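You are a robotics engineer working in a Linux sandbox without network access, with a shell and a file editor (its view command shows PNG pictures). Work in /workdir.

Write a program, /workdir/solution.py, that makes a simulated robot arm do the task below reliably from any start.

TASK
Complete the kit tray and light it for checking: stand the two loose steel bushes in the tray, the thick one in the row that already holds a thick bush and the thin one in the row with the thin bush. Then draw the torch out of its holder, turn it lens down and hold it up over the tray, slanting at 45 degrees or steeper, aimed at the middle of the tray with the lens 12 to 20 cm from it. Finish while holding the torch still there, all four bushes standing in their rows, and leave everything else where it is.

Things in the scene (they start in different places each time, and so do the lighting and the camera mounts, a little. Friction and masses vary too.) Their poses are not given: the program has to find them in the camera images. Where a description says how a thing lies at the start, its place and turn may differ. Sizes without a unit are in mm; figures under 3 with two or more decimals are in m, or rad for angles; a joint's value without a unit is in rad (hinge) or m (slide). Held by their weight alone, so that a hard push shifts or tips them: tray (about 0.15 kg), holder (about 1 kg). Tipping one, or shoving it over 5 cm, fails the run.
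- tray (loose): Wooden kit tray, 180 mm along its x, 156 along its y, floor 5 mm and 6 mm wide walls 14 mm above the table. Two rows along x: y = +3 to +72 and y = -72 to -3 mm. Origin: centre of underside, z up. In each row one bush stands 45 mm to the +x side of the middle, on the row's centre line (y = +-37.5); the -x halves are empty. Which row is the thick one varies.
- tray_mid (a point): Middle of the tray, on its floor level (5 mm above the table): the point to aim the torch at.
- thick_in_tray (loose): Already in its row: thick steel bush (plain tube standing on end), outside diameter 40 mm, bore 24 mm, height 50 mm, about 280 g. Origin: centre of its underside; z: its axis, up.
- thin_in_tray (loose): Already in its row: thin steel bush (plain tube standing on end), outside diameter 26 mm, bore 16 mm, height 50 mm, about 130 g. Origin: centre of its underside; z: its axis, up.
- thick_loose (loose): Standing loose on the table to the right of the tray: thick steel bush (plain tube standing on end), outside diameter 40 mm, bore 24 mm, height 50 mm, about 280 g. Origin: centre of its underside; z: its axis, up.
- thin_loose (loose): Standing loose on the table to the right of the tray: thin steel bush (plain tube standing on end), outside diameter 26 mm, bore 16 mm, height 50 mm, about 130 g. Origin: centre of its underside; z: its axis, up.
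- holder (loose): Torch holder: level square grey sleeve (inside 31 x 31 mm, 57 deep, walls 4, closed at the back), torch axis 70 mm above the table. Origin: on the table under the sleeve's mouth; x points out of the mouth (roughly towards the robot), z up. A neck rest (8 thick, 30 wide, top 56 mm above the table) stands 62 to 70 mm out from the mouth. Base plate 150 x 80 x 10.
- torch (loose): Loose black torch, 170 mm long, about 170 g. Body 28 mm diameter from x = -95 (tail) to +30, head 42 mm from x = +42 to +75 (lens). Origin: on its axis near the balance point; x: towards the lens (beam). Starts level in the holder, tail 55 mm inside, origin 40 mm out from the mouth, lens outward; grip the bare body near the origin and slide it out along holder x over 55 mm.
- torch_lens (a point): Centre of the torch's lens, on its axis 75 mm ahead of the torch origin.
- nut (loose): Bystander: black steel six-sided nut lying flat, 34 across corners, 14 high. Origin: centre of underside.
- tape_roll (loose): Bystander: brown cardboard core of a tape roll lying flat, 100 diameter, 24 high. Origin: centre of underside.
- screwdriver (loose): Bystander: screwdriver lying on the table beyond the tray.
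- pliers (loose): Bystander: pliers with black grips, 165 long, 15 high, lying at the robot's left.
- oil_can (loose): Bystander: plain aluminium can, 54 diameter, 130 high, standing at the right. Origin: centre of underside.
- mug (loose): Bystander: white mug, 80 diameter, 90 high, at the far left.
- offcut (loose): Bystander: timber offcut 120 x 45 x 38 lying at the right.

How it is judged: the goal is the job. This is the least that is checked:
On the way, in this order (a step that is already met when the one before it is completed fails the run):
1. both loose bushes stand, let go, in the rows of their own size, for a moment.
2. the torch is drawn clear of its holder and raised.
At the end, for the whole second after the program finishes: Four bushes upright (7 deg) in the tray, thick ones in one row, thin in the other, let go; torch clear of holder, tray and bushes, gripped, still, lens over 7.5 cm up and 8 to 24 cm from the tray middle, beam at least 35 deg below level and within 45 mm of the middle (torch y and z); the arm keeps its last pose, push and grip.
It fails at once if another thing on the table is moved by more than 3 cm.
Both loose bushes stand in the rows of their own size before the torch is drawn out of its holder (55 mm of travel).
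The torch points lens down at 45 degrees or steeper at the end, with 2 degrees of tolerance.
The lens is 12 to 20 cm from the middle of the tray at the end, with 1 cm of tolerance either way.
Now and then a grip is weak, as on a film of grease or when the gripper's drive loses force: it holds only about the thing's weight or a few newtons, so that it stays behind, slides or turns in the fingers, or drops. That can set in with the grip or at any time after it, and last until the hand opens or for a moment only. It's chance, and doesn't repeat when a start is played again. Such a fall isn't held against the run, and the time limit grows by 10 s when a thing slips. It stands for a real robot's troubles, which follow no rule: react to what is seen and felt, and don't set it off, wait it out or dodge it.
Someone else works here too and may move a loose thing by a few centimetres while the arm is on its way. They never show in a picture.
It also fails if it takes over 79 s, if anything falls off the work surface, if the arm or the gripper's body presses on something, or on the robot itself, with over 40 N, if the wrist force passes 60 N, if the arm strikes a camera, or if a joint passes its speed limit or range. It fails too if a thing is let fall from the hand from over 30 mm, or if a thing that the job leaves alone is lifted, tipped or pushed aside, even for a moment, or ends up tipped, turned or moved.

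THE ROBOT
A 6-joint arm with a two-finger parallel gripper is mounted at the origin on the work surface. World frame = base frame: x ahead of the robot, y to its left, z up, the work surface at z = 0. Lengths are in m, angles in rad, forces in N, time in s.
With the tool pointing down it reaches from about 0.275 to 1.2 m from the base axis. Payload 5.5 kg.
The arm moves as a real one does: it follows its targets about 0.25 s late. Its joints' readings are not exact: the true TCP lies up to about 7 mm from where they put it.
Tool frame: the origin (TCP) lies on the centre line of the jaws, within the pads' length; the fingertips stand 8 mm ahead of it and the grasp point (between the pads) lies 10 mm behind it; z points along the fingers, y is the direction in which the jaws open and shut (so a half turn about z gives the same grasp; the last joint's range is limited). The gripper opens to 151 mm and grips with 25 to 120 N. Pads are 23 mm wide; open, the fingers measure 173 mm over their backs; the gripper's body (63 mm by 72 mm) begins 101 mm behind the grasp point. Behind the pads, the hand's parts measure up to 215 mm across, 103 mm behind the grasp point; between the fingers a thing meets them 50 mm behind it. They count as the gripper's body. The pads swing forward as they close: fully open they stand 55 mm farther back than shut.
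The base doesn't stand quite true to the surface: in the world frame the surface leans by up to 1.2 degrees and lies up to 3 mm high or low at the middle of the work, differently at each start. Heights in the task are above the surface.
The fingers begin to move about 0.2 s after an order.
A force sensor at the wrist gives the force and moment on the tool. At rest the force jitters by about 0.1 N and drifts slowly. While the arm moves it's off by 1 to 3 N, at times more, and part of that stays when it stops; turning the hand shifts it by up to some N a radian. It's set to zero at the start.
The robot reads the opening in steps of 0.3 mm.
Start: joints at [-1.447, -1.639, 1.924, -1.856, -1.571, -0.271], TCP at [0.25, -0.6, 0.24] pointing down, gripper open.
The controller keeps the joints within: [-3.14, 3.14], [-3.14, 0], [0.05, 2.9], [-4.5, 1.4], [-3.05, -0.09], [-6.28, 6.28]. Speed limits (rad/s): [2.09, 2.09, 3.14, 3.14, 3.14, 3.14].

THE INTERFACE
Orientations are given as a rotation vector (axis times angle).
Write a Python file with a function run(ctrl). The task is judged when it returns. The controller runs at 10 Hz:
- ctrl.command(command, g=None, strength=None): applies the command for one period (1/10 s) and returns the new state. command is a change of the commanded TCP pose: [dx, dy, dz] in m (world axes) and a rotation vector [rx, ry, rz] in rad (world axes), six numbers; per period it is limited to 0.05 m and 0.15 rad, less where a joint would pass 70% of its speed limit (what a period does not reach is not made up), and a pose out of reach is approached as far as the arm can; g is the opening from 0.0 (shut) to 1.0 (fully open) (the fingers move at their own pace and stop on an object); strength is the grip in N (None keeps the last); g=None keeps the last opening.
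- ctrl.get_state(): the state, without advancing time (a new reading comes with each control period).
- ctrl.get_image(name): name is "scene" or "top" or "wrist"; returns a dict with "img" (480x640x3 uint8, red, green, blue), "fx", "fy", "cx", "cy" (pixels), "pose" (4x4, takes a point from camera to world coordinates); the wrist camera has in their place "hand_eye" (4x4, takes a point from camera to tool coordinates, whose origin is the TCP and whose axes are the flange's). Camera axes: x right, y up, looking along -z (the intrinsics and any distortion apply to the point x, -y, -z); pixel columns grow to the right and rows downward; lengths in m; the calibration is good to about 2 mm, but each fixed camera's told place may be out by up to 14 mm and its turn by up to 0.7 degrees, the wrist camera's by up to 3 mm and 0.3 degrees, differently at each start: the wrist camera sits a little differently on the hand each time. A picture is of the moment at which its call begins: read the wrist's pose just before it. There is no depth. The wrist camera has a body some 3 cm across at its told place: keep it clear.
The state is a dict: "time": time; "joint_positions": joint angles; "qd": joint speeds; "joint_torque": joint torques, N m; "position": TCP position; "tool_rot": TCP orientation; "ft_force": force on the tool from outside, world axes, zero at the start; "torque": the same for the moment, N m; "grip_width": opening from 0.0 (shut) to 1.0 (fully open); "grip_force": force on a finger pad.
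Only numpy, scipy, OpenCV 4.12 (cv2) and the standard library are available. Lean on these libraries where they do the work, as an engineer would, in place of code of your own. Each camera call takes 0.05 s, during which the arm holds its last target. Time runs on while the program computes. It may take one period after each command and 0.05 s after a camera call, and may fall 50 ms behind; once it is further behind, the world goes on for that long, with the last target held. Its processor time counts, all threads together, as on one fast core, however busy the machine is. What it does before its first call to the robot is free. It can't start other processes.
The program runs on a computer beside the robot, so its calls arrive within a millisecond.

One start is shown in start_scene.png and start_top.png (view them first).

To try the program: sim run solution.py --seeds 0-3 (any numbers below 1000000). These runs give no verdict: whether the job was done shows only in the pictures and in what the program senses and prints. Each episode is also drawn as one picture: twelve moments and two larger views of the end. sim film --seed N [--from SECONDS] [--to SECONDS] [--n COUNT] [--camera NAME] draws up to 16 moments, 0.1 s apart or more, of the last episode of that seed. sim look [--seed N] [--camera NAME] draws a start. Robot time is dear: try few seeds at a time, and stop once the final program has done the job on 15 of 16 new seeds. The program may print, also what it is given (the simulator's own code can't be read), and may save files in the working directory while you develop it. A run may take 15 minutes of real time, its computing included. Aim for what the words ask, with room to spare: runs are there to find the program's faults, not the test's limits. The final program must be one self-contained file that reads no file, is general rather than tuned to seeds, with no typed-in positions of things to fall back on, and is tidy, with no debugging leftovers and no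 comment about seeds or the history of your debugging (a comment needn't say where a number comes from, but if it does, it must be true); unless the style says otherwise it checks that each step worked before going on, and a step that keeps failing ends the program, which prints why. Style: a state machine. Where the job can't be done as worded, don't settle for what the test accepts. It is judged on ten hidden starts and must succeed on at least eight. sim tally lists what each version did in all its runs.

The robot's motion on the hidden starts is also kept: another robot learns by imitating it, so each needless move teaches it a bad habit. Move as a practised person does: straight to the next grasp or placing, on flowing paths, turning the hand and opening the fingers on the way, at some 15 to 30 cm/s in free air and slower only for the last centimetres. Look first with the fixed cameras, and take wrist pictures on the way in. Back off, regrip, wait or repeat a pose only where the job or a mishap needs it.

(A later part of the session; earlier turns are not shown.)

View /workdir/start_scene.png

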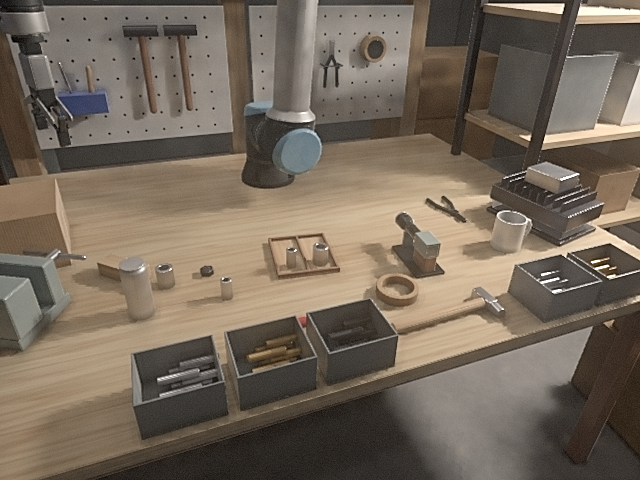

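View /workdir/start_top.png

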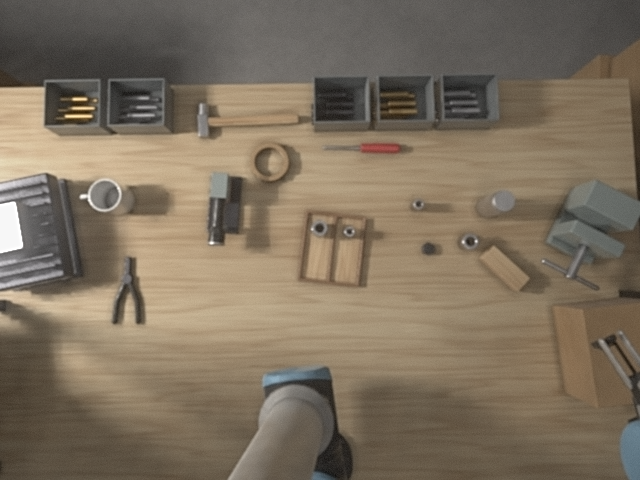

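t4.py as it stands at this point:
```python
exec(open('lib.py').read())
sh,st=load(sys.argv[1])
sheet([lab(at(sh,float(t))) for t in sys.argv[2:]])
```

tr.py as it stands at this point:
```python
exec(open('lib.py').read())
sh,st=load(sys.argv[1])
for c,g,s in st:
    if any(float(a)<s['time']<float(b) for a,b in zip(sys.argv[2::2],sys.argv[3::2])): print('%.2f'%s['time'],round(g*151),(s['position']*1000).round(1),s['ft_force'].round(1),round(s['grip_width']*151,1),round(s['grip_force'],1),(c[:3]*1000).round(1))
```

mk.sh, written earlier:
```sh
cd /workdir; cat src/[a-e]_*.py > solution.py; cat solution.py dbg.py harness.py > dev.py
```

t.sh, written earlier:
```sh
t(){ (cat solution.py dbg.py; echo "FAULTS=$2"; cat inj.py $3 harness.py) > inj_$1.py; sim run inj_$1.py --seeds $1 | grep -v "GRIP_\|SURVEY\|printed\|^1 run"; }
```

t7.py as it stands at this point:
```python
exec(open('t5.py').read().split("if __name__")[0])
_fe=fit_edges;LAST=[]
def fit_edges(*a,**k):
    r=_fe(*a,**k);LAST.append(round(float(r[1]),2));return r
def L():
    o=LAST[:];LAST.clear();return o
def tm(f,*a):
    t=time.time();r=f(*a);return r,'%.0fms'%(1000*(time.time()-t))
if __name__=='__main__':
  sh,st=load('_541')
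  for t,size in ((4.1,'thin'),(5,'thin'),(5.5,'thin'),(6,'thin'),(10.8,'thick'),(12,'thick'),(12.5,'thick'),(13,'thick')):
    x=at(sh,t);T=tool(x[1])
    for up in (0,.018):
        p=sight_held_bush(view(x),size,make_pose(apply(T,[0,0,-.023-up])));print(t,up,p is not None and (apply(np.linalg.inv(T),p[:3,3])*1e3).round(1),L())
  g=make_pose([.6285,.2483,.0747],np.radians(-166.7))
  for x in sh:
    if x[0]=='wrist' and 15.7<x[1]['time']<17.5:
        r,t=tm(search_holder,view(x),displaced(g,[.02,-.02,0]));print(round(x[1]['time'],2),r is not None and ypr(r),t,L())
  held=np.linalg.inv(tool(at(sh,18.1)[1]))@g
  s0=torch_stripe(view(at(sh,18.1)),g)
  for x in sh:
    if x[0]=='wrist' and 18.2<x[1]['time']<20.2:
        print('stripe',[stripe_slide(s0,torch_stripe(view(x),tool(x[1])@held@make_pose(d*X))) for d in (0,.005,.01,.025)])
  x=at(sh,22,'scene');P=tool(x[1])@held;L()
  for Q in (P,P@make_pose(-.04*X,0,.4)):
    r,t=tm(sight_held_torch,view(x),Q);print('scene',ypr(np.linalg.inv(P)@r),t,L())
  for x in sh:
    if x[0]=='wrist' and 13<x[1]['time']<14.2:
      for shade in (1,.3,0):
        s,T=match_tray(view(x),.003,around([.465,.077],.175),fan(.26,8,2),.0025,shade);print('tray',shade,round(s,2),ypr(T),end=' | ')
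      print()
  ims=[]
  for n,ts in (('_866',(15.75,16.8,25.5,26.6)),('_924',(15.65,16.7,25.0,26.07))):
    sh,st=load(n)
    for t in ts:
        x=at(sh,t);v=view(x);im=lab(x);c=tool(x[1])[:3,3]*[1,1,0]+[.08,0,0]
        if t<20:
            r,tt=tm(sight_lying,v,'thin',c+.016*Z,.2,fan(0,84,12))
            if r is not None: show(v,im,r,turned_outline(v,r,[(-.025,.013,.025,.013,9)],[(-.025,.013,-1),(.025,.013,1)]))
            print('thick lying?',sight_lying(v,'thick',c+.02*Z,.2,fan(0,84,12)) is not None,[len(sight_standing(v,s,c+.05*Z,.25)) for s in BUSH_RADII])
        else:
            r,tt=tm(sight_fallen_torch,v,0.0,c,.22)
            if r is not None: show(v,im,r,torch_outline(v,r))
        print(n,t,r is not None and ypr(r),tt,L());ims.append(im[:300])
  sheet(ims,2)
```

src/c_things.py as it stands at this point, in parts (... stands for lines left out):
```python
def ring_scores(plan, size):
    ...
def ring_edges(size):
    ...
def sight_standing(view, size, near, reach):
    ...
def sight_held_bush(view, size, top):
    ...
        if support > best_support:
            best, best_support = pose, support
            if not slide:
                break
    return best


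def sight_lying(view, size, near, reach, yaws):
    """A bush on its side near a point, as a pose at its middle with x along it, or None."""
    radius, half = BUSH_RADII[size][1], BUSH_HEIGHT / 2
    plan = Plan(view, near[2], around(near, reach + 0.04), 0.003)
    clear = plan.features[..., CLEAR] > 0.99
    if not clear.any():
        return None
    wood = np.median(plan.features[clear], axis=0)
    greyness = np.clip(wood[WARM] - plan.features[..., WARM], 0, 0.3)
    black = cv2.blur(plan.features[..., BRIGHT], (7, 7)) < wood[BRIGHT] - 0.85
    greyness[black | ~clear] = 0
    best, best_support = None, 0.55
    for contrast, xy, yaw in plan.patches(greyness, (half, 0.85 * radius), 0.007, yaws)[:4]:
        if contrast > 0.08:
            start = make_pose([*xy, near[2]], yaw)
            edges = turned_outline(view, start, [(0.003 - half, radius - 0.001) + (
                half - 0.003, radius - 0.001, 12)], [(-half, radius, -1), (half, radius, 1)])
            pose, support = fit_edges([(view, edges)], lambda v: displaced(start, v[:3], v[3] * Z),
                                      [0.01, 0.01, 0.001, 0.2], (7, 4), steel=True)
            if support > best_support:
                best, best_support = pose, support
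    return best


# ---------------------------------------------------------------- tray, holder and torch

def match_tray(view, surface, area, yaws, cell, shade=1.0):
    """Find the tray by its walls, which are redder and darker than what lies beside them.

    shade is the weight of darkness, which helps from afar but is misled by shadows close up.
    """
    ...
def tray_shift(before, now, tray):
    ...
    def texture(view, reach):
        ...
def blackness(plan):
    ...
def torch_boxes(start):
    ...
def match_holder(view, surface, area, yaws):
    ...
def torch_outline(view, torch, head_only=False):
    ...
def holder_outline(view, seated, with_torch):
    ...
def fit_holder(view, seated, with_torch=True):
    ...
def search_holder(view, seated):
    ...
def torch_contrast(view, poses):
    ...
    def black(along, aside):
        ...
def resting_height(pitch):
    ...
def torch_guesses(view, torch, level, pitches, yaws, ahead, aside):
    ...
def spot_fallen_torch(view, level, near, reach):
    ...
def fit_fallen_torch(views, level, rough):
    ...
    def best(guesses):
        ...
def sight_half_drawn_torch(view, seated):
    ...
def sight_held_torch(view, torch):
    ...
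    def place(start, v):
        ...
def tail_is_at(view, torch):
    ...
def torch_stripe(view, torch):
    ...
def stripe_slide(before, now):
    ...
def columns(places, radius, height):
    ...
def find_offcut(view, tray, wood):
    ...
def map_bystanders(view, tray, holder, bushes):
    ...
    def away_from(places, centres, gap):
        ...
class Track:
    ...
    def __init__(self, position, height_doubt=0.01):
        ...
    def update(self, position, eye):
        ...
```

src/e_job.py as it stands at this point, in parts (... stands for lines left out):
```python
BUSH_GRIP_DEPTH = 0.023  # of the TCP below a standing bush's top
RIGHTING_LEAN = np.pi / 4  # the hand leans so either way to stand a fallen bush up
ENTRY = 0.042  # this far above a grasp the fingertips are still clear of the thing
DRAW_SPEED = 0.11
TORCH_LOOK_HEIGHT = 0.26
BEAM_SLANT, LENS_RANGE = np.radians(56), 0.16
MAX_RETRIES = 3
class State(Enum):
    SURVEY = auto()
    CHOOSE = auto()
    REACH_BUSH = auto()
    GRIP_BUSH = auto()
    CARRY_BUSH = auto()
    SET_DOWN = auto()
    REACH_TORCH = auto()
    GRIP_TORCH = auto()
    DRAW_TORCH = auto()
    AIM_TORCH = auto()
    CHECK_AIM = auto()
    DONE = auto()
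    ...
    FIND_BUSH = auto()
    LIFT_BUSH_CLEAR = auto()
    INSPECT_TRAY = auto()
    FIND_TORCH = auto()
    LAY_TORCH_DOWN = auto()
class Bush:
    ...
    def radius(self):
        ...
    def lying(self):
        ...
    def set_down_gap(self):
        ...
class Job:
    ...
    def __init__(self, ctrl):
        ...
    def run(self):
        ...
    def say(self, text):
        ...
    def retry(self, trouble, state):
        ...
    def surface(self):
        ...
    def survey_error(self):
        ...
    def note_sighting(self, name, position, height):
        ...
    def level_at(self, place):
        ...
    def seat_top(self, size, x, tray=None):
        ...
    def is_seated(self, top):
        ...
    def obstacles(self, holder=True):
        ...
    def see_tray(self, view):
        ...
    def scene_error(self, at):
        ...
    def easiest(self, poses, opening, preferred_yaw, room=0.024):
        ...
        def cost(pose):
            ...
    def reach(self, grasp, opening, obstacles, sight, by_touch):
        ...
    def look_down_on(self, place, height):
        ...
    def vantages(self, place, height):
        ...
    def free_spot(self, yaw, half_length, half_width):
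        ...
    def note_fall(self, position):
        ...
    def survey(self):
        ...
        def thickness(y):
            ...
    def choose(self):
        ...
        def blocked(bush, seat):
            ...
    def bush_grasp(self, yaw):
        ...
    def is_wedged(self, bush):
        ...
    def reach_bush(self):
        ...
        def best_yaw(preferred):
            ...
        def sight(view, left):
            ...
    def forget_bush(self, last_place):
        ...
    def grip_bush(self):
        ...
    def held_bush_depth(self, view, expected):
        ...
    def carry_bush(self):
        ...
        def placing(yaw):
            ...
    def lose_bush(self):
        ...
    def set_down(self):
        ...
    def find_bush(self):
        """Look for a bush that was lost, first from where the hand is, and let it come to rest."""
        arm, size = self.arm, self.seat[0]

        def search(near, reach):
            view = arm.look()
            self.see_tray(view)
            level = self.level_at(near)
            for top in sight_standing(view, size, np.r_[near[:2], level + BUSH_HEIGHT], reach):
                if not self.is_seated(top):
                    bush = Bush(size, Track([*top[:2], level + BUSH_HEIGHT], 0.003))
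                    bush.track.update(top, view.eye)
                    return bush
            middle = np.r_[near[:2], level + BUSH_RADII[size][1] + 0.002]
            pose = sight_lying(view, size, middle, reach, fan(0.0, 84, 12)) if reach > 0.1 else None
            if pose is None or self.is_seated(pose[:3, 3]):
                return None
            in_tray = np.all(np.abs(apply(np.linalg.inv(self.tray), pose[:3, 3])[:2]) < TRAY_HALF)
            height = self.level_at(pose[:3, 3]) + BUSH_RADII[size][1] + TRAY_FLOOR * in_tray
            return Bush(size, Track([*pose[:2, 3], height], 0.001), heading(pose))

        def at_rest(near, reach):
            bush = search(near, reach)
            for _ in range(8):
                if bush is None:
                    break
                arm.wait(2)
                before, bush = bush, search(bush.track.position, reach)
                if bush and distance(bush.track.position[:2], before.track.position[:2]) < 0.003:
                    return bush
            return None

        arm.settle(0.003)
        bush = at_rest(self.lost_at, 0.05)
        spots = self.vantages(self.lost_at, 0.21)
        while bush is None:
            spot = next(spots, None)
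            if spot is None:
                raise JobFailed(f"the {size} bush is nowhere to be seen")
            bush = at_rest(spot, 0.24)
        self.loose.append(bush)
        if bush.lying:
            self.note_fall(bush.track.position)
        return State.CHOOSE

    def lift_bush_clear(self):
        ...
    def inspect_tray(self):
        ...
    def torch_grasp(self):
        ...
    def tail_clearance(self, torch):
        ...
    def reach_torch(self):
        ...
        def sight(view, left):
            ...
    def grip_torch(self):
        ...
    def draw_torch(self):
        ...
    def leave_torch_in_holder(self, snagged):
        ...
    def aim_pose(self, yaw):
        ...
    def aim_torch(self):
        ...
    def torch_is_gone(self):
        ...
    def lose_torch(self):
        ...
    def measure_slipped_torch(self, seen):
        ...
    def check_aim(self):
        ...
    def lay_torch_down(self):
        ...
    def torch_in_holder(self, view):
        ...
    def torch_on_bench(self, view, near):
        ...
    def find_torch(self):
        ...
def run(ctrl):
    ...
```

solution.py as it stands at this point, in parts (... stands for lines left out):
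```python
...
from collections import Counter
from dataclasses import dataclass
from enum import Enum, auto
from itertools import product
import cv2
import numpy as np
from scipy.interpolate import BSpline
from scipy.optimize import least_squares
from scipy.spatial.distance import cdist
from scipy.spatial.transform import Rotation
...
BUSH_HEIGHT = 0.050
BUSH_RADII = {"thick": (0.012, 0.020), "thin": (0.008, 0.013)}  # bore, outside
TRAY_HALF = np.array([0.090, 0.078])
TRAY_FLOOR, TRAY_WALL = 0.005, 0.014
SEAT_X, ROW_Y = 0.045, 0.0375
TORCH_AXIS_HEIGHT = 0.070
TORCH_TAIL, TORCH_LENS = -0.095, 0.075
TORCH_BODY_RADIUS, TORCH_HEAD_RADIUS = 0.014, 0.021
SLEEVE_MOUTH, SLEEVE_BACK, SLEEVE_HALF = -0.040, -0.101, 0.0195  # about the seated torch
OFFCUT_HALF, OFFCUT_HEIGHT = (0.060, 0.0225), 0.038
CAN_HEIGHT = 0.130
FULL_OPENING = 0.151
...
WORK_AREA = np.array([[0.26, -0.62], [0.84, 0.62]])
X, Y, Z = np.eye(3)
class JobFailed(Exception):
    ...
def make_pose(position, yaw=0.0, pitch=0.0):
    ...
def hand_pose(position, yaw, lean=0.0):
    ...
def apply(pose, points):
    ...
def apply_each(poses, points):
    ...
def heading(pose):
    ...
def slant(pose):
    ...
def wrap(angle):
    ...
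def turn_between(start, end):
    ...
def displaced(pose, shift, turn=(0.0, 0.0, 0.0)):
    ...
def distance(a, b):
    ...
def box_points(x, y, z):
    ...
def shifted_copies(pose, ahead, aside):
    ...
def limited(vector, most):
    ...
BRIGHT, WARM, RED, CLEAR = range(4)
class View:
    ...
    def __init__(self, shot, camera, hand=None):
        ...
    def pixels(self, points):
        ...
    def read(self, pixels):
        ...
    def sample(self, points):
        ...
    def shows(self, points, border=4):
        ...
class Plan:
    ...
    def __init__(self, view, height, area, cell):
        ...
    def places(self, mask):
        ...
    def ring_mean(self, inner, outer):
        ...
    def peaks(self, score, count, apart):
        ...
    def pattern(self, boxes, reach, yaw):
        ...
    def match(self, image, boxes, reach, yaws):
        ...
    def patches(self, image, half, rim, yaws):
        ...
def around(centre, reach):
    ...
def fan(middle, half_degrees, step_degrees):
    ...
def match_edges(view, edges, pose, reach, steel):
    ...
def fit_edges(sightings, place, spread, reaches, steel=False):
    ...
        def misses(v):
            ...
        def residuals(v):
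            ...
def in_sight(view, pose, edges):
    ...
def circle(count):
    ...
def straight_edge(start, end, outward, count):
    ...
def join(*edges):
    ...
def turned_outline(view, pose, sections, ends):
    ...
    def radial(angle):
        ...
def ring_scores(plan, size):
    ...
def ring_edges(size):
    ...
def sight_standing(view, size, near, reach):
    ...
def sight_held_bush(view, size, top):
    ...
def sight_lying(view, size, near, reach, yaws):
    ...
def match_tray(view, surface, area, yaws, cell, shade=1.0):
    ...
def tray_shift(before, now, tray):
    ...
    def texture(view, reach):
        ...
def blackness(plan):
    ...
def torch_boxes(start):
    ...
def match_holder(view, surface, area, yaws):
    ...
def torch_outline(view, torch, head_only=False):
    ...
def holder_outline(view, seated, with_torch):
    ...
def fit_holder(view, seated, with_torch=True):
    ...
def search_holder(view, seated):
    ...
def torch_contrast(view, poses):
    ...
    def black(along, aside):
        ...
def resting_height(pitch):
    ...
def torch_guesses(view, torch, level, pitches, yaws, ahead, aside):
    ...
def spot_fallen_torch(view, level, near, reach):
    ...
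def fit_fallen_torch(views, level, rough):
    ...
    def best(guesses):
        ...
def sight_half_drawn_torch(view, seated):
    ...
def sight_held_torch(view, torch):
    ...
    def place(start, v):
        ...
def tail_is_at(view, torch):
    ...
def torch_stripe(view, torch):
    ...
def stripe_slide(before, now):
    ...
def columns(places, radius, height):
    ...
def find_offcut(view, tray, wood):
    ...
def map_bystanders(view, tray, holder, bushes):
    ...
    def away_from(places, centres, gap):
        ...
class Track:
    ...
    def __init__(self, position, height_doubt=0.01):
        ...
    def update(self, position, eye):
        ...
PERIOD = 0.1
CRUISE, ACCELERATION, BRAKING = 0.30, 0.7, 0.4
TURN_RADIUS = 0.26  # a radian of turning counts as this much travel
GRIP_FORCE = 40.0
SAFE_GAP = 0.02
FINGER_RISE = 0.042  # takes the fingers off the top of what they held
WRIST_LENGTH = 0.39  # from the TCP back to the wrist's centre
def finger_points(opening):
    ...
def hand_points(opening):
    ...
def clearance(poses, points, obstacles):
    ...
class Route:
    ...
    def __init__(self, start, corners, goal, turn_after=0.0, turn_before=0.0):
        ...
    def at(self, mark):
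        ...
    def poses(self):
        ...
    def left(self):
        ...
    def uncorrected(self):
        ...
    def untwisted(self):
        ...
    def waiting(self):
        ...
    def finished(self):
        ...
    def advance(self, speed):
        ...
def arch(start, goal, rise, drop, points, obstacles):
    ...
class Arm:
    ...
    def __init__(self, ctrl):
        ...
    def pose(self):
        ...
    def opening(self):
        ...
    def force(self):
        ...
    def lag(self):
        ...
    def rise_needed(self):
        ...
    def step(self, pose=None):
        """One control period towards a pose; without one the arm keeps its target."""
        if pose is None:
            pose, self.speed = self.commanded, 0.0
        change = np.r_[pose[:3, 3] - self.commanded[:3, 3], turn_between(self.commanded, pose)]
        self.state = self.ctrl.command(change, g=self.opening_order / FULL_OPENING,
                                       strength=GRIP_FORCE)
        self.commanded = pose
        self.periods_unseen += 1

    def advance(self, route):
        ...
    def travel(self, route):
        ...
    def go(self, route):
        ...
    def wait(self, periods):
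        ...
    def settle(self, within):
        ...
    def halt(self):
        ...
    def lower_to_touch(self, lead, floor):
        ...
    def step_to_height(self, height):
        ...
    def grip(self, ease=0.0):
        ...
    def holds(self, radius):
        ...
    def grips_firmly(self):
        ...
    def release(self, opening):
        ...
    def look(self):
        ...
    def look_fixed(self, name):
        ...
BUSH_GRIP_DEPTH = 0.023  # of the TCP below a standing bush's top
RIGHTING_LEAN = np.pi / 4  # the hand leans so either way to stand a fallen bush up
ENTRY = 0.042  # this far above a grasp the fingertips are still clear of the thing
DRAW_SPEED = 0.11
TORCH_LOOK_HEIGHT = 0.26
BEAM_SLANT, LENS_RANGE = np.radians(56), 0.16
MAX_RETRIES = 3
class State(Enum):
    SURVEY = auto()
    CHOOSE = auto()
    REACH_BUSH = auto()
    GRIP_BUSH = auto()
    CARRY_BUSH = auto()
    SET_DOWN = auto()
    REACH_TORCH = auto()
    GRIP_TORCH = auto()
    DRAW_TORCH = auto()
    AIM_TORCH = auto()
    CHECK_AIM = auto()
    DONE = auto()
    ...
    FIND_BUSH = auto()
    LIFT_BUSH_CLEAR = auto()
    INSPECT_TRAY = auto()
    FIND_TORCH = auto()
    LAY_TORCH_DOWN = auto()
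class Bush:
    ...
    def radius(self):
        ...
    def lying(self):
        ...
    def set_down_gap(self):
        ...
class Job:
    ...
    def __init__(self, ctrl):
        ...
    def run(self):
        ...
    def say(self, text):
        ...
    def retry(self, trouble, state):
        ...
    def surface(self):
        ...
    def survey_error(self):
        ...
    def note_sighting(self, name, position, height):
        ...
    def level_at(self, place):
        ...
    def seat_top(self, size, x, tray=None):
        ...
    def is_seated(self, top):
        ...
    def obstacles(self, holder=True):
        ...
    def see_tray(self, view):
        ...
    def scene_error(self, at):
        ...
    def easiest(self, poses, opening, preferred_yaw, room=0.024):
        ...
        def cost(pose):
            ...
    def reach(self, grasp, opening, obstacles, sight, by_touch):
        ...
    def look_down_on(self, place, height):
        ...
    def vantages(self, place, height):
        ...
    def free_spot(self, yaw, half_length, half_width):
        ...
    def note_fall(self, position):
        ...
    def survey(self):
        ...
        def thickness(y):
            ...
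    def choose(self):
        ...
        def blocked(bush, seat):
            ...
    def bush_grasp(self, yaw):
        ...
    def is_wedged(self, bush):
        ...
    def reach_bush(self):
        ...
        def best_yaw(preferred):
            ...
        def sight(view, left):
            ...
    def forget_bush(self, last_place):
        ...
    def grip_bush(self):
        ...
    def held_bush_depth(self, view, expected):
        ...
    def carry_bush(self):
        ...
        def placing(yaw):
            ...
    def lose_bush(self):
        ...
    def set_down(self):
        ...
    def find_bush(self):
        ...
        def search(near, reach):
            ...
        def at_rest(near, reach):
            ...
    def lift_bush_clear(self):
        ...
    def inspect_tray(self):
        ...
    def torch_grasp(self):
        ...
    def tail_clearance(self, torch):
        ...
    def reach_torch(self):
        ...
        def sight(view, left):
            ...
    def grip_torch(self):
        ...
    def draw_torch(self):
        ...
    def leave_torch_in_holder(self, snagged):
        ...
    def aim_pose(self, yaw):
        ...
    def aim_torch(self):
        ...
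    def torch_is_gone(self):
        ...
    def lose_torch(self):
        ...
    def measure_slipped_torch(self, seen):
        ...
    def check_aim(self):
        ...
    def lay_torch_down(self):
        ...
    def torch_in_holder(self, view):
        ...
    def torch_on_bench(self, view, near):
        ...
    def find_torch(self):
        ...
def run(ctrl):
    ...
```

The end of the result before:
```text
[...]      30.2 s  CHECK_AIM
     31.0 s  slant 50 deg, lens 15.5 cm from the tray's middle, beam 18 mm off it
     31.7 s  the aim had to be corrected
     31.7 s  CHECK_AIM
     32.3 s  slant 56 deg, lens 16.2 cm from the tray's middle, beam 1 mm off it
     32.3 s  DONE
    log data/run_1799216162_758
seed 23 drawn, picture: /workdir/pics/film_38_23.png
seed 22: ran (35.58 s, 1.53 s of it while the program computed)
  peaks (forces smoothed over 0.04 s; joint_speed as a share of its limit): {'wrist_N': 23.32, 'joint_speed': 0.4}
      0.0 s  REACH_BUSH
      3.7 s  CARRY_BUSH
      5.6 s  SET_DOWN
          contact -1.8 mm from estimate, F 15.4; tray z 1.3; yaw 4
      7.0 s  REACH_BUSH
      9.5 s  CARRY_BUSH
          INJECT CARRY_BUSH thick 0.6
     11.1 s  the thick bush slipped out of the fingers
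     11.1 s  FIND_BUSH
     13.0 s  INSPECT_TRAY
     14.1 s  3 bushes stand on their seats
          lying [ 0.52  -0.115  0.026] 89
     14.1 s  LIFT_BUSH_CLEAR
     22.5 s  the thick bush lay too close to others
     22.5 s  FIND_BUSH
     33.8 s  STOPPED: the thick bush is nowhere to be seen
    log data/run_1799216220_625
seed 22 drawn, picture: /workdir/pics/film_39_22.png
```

```bash
cd /workdir; python3 t4.py 220_625 22.5 24.2 25.8 27.5 30 32; python3 tr.py 220_625 18.5 22.6 | awk 'NR%3==0'; cat > t12.py <<'E'
exec(open('t7.py').read().split("\nif __name__")[0])
sh,st=load('220_625')
for x in sh:
  if x[0]=='wrist' and 22.6<x[1]['time']<30:
    v=view(x);c=apply(tool(x[1]),[.07,0,0])*[1,1,0]
    r=sight_lying(v,'thick',c+.022*Z,.24,fan(0,84,12));print(x[1]['time'],r is not None and ypr(r),L())
E
python3 t12.py
```

View /workdir/z.png

```text
18.76 0 [ 519.9 -115.    26.5] [2.  6.  3.6] 51.7 2.0 [0. 0. 0.]
19.06 0 [ 519.6 -114.8   30.1] [-0.6 -0.8 -3.6] 48.9 41.3 [ 0.  -0.  17.8]
19.36 0 [ 518.9 -118.6   74.1] [ 1.8  0.6 -1.6] 48.9 41.3 [-12.7 -26.1   7.2]
19.66 0 [ 495.  -170.   109.6] [ 0.1  0.  -1.1] 48.9 41.3 [-13.1 -27.   -0.5]
19.96 0 [ 458.4 -245.9  111.3] [ 0.7 -1.3 -2. ] 48.9 41.3 [ -8.4 -17.4 -13.5]
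20.26 0 [ 434.9 -292.1   78.8] [-1.  -1.7 -1.8] 48.9 41.3 [ -0.   0. -12.]
20.56 0 [ 430.4 -299.1   44.2] [ 0.1  0.1 -2.8] 48.9 41.3 [ 0.  0. -0.]
20.86 0 [ 429.9 -299.7   34.9] [-0.3 -0.3 -2.7] 48.9 41.3 [ 0.   0.  -0.4]
21.16 0 [ 429.9 -299.8   32.3] [ 0.3 -0.  -2.2] 48.9 41.3 [ 0.   0.  -0.8]
21.46 0 [ 429.9 -299.8   29.7] [-0.1 -0.3 -2. ] 48.9 41.3 [ 0.   0.  -0.9]
21.76 0 [ 429.9 -299.8   27.1] [ 0.3 -0.1 -2.1] 48.9 41.3 [ 0.   0.  -0.8]
22.06 0 [ 429.9 -299.8   24.5] [-0.  -0.  -2.2] 48.9 41.3 [ 0.   0.  -0.9]
22.36 66 [ 430.4 -300.5   23.6] [-2.4  2.8 11.7] 48.9 42.5 [0. 0. 0.]
24.1083 [ 431.2 -300.5   21.4  -89.8   -0. ] [0.34, 0.57, 0.3, 0.55]
25.6167 False [0.16, 0.18, 0.23, 0.18]
27.5333 False [0.23, 0.23, 0.36, 0.27]
29.6667 False []
```

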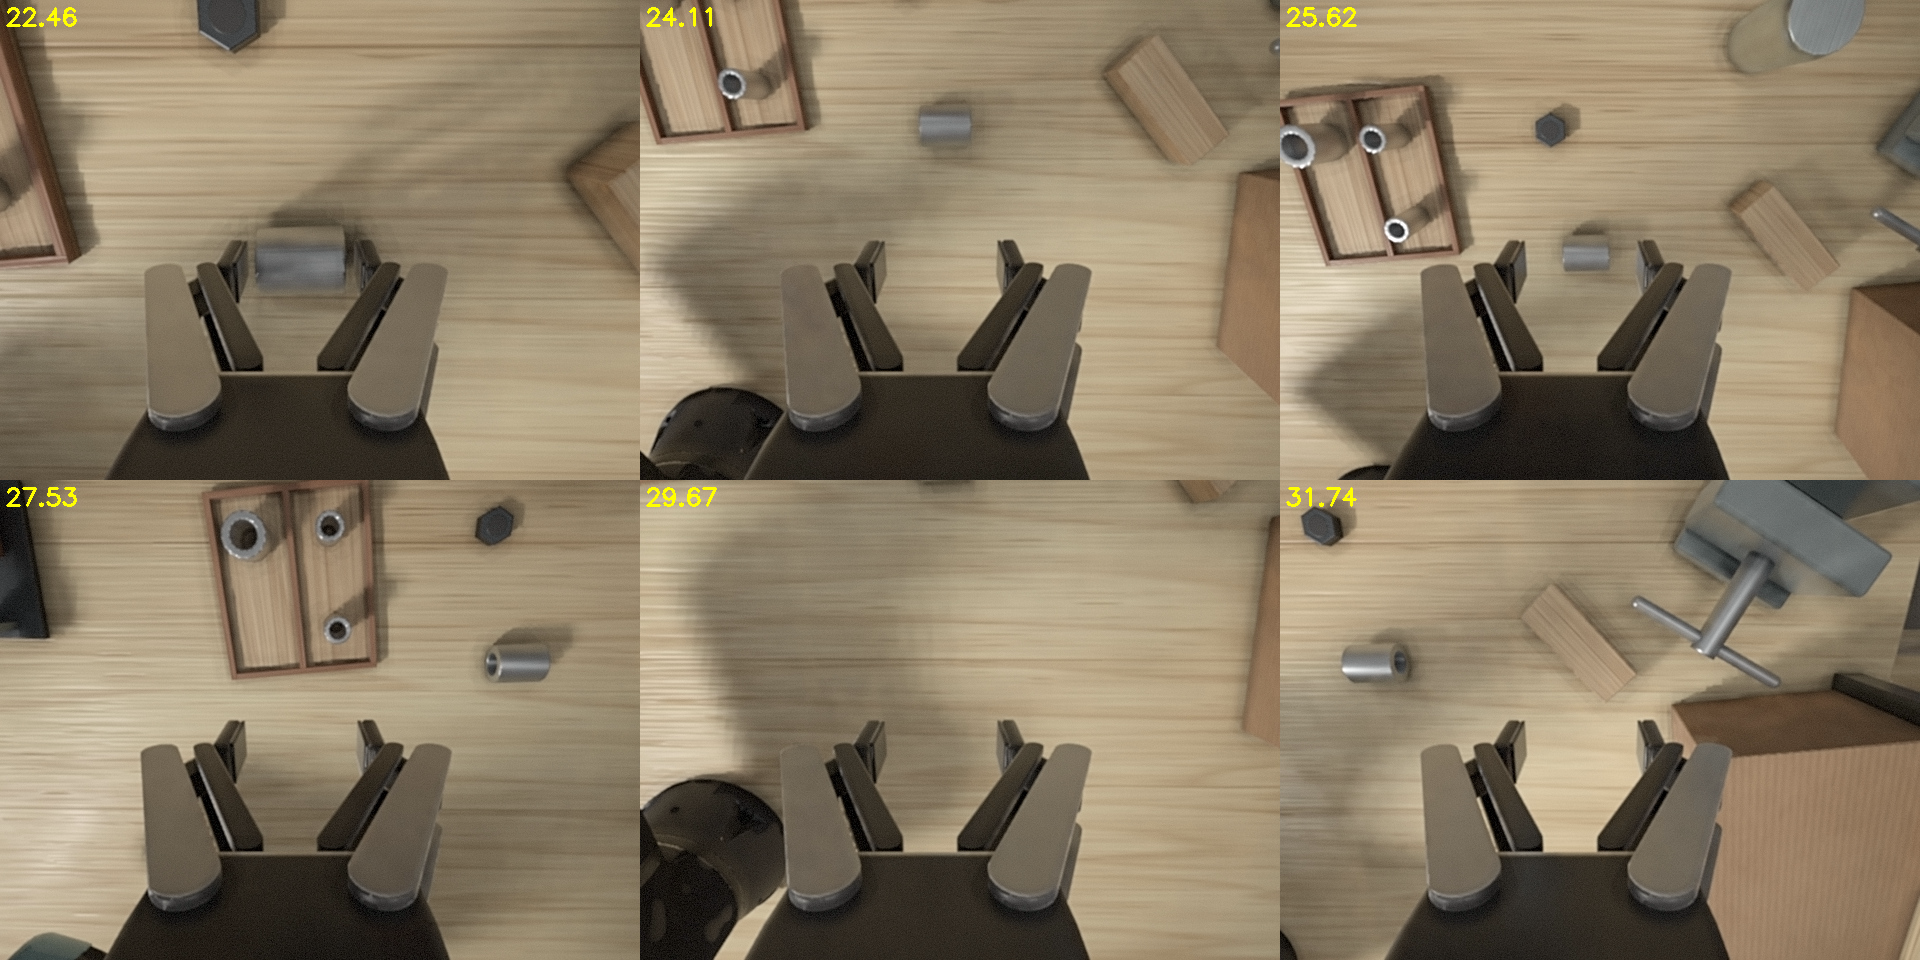

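```bash
cd /workdir; python3 - <<'E'
s=open('src/c_things.py').read()
a=s.index("    best, best_support = None, 0.55\n    for contrast"); b=s.index("# ---------------------------------------------------------------- tray, holder")
s=s[:a]+'''    # Its flanks mirror the bench, so it shows slim and only its ends are sharp.
    slim = 0.88 * radius
    best, best_score = None, 0.0
    for contrast, xy, yaw in plan.patches(greyness, (half + 0.002, slim), 0.007, yaws)[:5]:
        if contrast > 0.07:
            start = make_pose([*xy, near[2]], yaw)
            edges = turned_outline(view, start, [(0.003 - half, slim, half - 0.003, slim, 10)],
                                   [(-half, radius, -1), (half, radius, 1)])
            pose, support = fit_edges([(view, edges)], lambda v: displaced(start, v[:3], v[3] * Z),
                                      [0.01, 0.01, 0.001, 0.2], (8, 5, 4), steel=True)
            if support > 0.42 and support + 2 * contrast > best_score:
                best, best_score = pose, support + 2 * contrast
    return best


'''+s[b:]
open('src/c_things.py','w').write(s)
s=open('src/e_job.py').read()
s=s.replace('''            if pose is None or self.is_seated(pose[:3, 3]):
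''','''            if pose is None or self.is_seated(pose[:3, 3]) or any(
                    distance(pose[:2, 3], other.track.position[:2]) < 0.015 for other in self.loose):
''').replace("bush = at_rest(spot, 0.24)","bush = at_rest(spot, 0.27)")
open('src/e_job.py','w').write(s)
E
sh mk.sh; cat > t12.py <<'E'
exec(open('t7.py').read().split("\nif __name__")[0])
for n,ts in (('220_625',(24.1,25.6,27.5,31.7,14)),('747_625',(14,25.6,49.1)),('146_866',(7.65,15.75,16.8)),('121_924',(8.05,15.65,16.7)),('589_293',(7.4,9,22.3))):
 sh,st=load(n)
 for t in ts:
  x=at(sh,t);v=view(x);c=apply(tool(x[1]),[.07,0,0])*[1,1,0];o=[]
  for z in BUSH_RADII:
    r=sight_lying(v,z,c+(BUSH_RADII[z][1]+.003)*Z,.27,fan(0,84,12));o+=[z,r is not None and ypr(r)[[0,1,3]],L()]
  print(n,t,*o)
E
python3 t12.py
```

```text
220_625 24.1 thick [ 431.6 -300.5  -87.9] [0.65, 0.65, 0.57, 0.65, 0.3] thin [ 428.6 -300.2  -90.7] [0.68, 0.75, 0.55, 0.68, 0.38]
220_625 25.6 thick False [0.17, 0.17, 0.28, 0.15, 0.15] thin [563.2 -79.3   9.5] [0.23, 0.35, 0.55, 0.55, 0.33]
220_625 27.5 thick False [0.25, 0.2, 0.25, 0.3, 0.23] thin [ 426.3 -307.8   87.3] [0.47, 0.4, 0.38, 0.5, 0.38]
220_625 31.7 thick False [0.25, 0.25, 0.25, 0.25, 0.25] thin [ 426.8 -293.4  -87.8] [0.47, 0.45, 0.57, 0.5, 0.15]
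220_625 14 thick [ 518.1 -116.4   87.2] [0.68, 0.68, 0.7, 0.57, 0.5] thin False [0.38, 0.38, 0.23, 0.28, 0.4]
747_625 14 thick [580.5 -90.5 -84.9] [0.75, 0.55, 0.75, 0.4, 0.5] thin [488.7 -41.9  53.6] [0.82, 0.78, 0.78, 0.42, 0.23]
747_625 25.6 thick [482.3 -35.9  55.9] [0.17, 0.6, 0.23, 0.57, 0.33] thin [490.1 -41.   52. ] [0.65, 0.65, 0.23, 0.55, 0.2]
747_625 49.1 thick [488.1 -38.5  68.4] [0.2, 0.47, 0.38, 0.28, 0.25] thin [496.1 -40.6  77.4] [0.72, 0.72, 0.65, 0.45, 0.23]
146_866 7.65 thick False [0.23, 0.23, 0.3, 0.28] thin False []
146_866 15.75 thick [ 488.8 -160.1  -80.5] [0.55, 0.57, 0.62, 0.33, 0.5] thin [ 482.5 -160.8  -82. ] [0.72, 0.62, 0.68, 0.68, 0.4]
146_866 16.8 thick [ 489.4 -158.2  -81.3] [0.47, 0.45, 0.25, 0.25, 0.33] thin [ 482.5 -160.4  -80.8] [0.68, 0.62, 0.7, 0.68, 0.25]
121_924 8.05 thick False [0.03, 0.15, 0.1, 0.1, 0.03] thin False [0.23, 0.12, 0.17, 0.17, 0.15]
121_924 15.65 thick [ 544.9 -110.5   70.7] [0.33, 0.25, 0.38, 0.5, 0.2] thin [ 550.4 -114.    70.9] [0.7, 0.68, 0.72, 0.65, 0.53]
121_924 16.7 thick False [0.33, 0.33, 0.2, 0.25, 0.12] thin [ 551.5 -113.8   67.7] [0.75, 0.72, 0.65, 0.6, 0.25]
589_293 7.4 thick False [0.25, 0.28, 0.28, 0.23, 0.12] thin [ 424.1 -209.   -79.8] [0.57, 0.68, 0.68, 0.65, 0.47]
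589_293 9 thick False [0.2, 0.15, 0.23, 0.35, 0.23] thin [ 424.5 -210.    98.1] [0.45, 0.53, 0.55, 0.53, 0.57]
589_293 22.3 thick False [0.38, 0.28, 0.3, 0.33, 0.17] thin False []
```

```bash
cd /workdir; python3 - <<'E'
s=open('src/c_things.py').read()
s=s.replace('''def sight_lying(view, size, near, reach, yaws):
    """A bush on its side near a point, as a pose at its middle with x along it, or None."""
''','''def sight_lying(view, size, near, reach, yaws, others=()):
    """A bush on its side near a point, as a pose at its middle with x along it, or None.

    others are the (position, radius) of bushes that are not to be taken for it.
    """
''').replace('''    greyness[black | ~clear] = 0
''','''    greyness[black | ~clear] = 0
    for position, other_radius in others:
        shown = view.eye + (position - view.eye) * (near - view.eye)[2] / (position - view.eye)[2]
        cell = np.round((shown[:2] - plan.corner) / plan.cell).astype(int)
        cv2.circle(greyness, tuple(cell), round(other_radius / plan.cell) + 1, 0, -1)
''')
open('src/c_things.py','w').write(s)
s=open('src/e_job.py').read()
a=s.index("            middle = np.r_[near[:2], level +"); b=s.index("            in_tray = np.all(np.abs(apply(np.linalg.inv(self.tray), pose")
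s=s[:a]+'''            others = [(self.seat_top(*seat), BUSH_RADII[seat[0]][1]) for seat in self.filled]
            others += [(other.track.position, other.radius + 0.004) for other in self.loose]
            middle = np.r_[near[:2], level + BUSH_RADII[size][1] + 0.002]
            pose = sight_lying(view, size, middle, reach, fan(0.0, 84, 12), others)
            if pose is None or arm.pose[2, 3] < level + 0.12:
                return None
'''+s[b:]
s=s.replace('''        arm.settle(0.003)
        bush = at_rest(self.lost_at, 0.05)''','''        arm.settle(0.003)
        bush = at_rest(self.lost_at, 0.06)''')
s=s.replace("            if pose is None or arm.pose[2, 3] < level + 0.12:\n","            if pose is None:\n").replace("            others = [(self.seat_top(*seat), BUSH","            if reach < 0.1:\n                return None\n            others = [(self.seat_top(*seat), BUSH")
open('src/e_job.py','w').write(s)
E
sh mk.sh; cat > lay.py <<'E'

class Job(Job):
    def torch_grasp(s):
        g=super().torch_grasp()
        return g@make_pose([0.006,0,0],0,0.12) if s.torch_seated else g
    def grip_torch(s):
        first=s.torch_seated; r=super().grip_torch()
        if first: s.held=np.diag([-1.,1,-1,1])
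        return r
    def check_aim(s):
        r=super().check_aim()
        if r is State.DONE and 'lay' not in s.used: s.used.add('lay'); return State.LAY_TORCH_DOWN
        return r
E
. ./t.sh; t 22 '[("CARRY_BUSH","thick",0.6),("AIM_TORCH",None,0.85)]'; t 12 '[]' lay.py
```

```text
seed 22: ran (68.54 s, 2.29 s of it while the program computed)
  peaks (forces smoothed over 0.04 s; joint_speed as a share of its limit): {'wrist_N': 25.41, 'joint_speed': 0.55}
      0.0 s  REACH_BUSH
      3.7 s  CARRY_BUSH
      5.6 s  SET_DOWN
          contact -1.8 mm from estimate, F 15.4; tray z 1.3; yaw 4
      7.0 s  REACH_BUSH
      9.5 s  CARRY_BUSH
          INJECT CARRY_BUSH thick 0.6
     11.1 s  the thick bush slipped out of the fingers
     11.1 s  FIND_BUSH
     13.1 s  INSPECT_TRAY
     14.2 s  3 bushes stand on their seats
          lying [ 0.518 -0.115  0.026] 86
     14.2 s  LIFT_BUSH_CLEAR
     22.6 s  the thick bush lay too close to others
     22.6 s  FIND_BUSH
          lying [ 0.518 -0.115  0.026] 86
     24.7 s  INSPECT_TRAY
     26.7 s  3 bushes stand on their seats
          lying [ 0.425 -0.3    0.021] -88
     26.7 s  REACH_BUSH
     33.1 s  CARRY_BUSH
     36.8 s  SET_DOWN
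          contact 2.6 mm from estimate, F 10.1; tray z 1.3; yaw 5
          lying [ 0.433 -0.3    0.021] -85
     38.6 s  INSPECT_TRAY
     40.5 s  4 bushes stand on their seats
     40.5 s  REACH_TORCH
          levels {'thin': 1.4, 'tray': 1.3, 'thick': 2.0, 'holder': 0.9} skew 0.9 width 25.4 [-1.4 -0.4  7.1]
     43.5 s  DRAW_TORCH
     44.4 s  AIM_TORCH
          INJECT AIM_TORCH None 0.85
     46.8 s  the torch slipped out of the fingers
     46.8 s  FIND_TORCH
     66.6 s  STOPPED: the torch is nowhere to be seen
    log data/run_1799216386_625
seed 22 drawn, picture: /workdir/pics/film_40_22.png
seed 12: ran (43.89 s, 0.54 s of it while the program computed)
  peaks (forces smoothed over 0.04 s; joint_speed as a share of its limit): {'wrist_N': 22.25, 'joint_speed': 0.64}
      0.0 s  REACH_BUSH
      3.0 s  CARRY_BUSH
      5.7 s  SET_DOWN
          contact -6.4 mm from estimate, F 2.9; tray z 5.3; yaw -42
      7.7 s  REACH_BUSH
     11.0 s  CARRY_BUSH
     12.0 s  the bush slid 5 mm in the fingers
     13.6 s  SET_DOWN
          contact -5.3 mm from estimate, F 2.5; tray z 5.9; yaw -41
     15.2 s  REACH_TORCH
          levels {'thin': 6.0, 'tray': 5.9, 'thick': 10.0, 'holder': 8.1} skew 0.5 width 24.9 [-2.4  0.   8.1]
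     18.9 s  DRAW_TORCH
     19.9 s  AIM_TORCH
     21.9 s  CHECK_AIM
     22.8 s  slant 50 deg, lens 14.1 cm from the tray's middle, beam 15 mm off it
     23.6 s  the aim had to be corrected
     23.6 s  CHECK_AIM
     24.3 s  slant 56 deg, lens 15.8 cm from the tray's middle, beam 1 mm off it
     24.3 s  LAY_TORCH_DOWN
     31.4 s  FIND_TORCH
          torch [0.426 0.174 0.027] -147 -5
     34.5 s  REACH_TORCH
          levels {'thin': 6.0, 'tray': 5.9, 'thick': 10.0, 'holder': 8.1} skew 0.5 width 24.6 [-3.5 -0.2 12.7]
     39.7 s  AIM_TORCH
     41.8 s  CHECK_AIM
     42.3 s  slant 56 deg, lens 16.0 cm from the tray's middle, beam 1 mm off it
     42.3 s  DONE
    log data/run_1799216454_885
seed 12 drawn, picture: /workdir/pics/film_41_12.png
```

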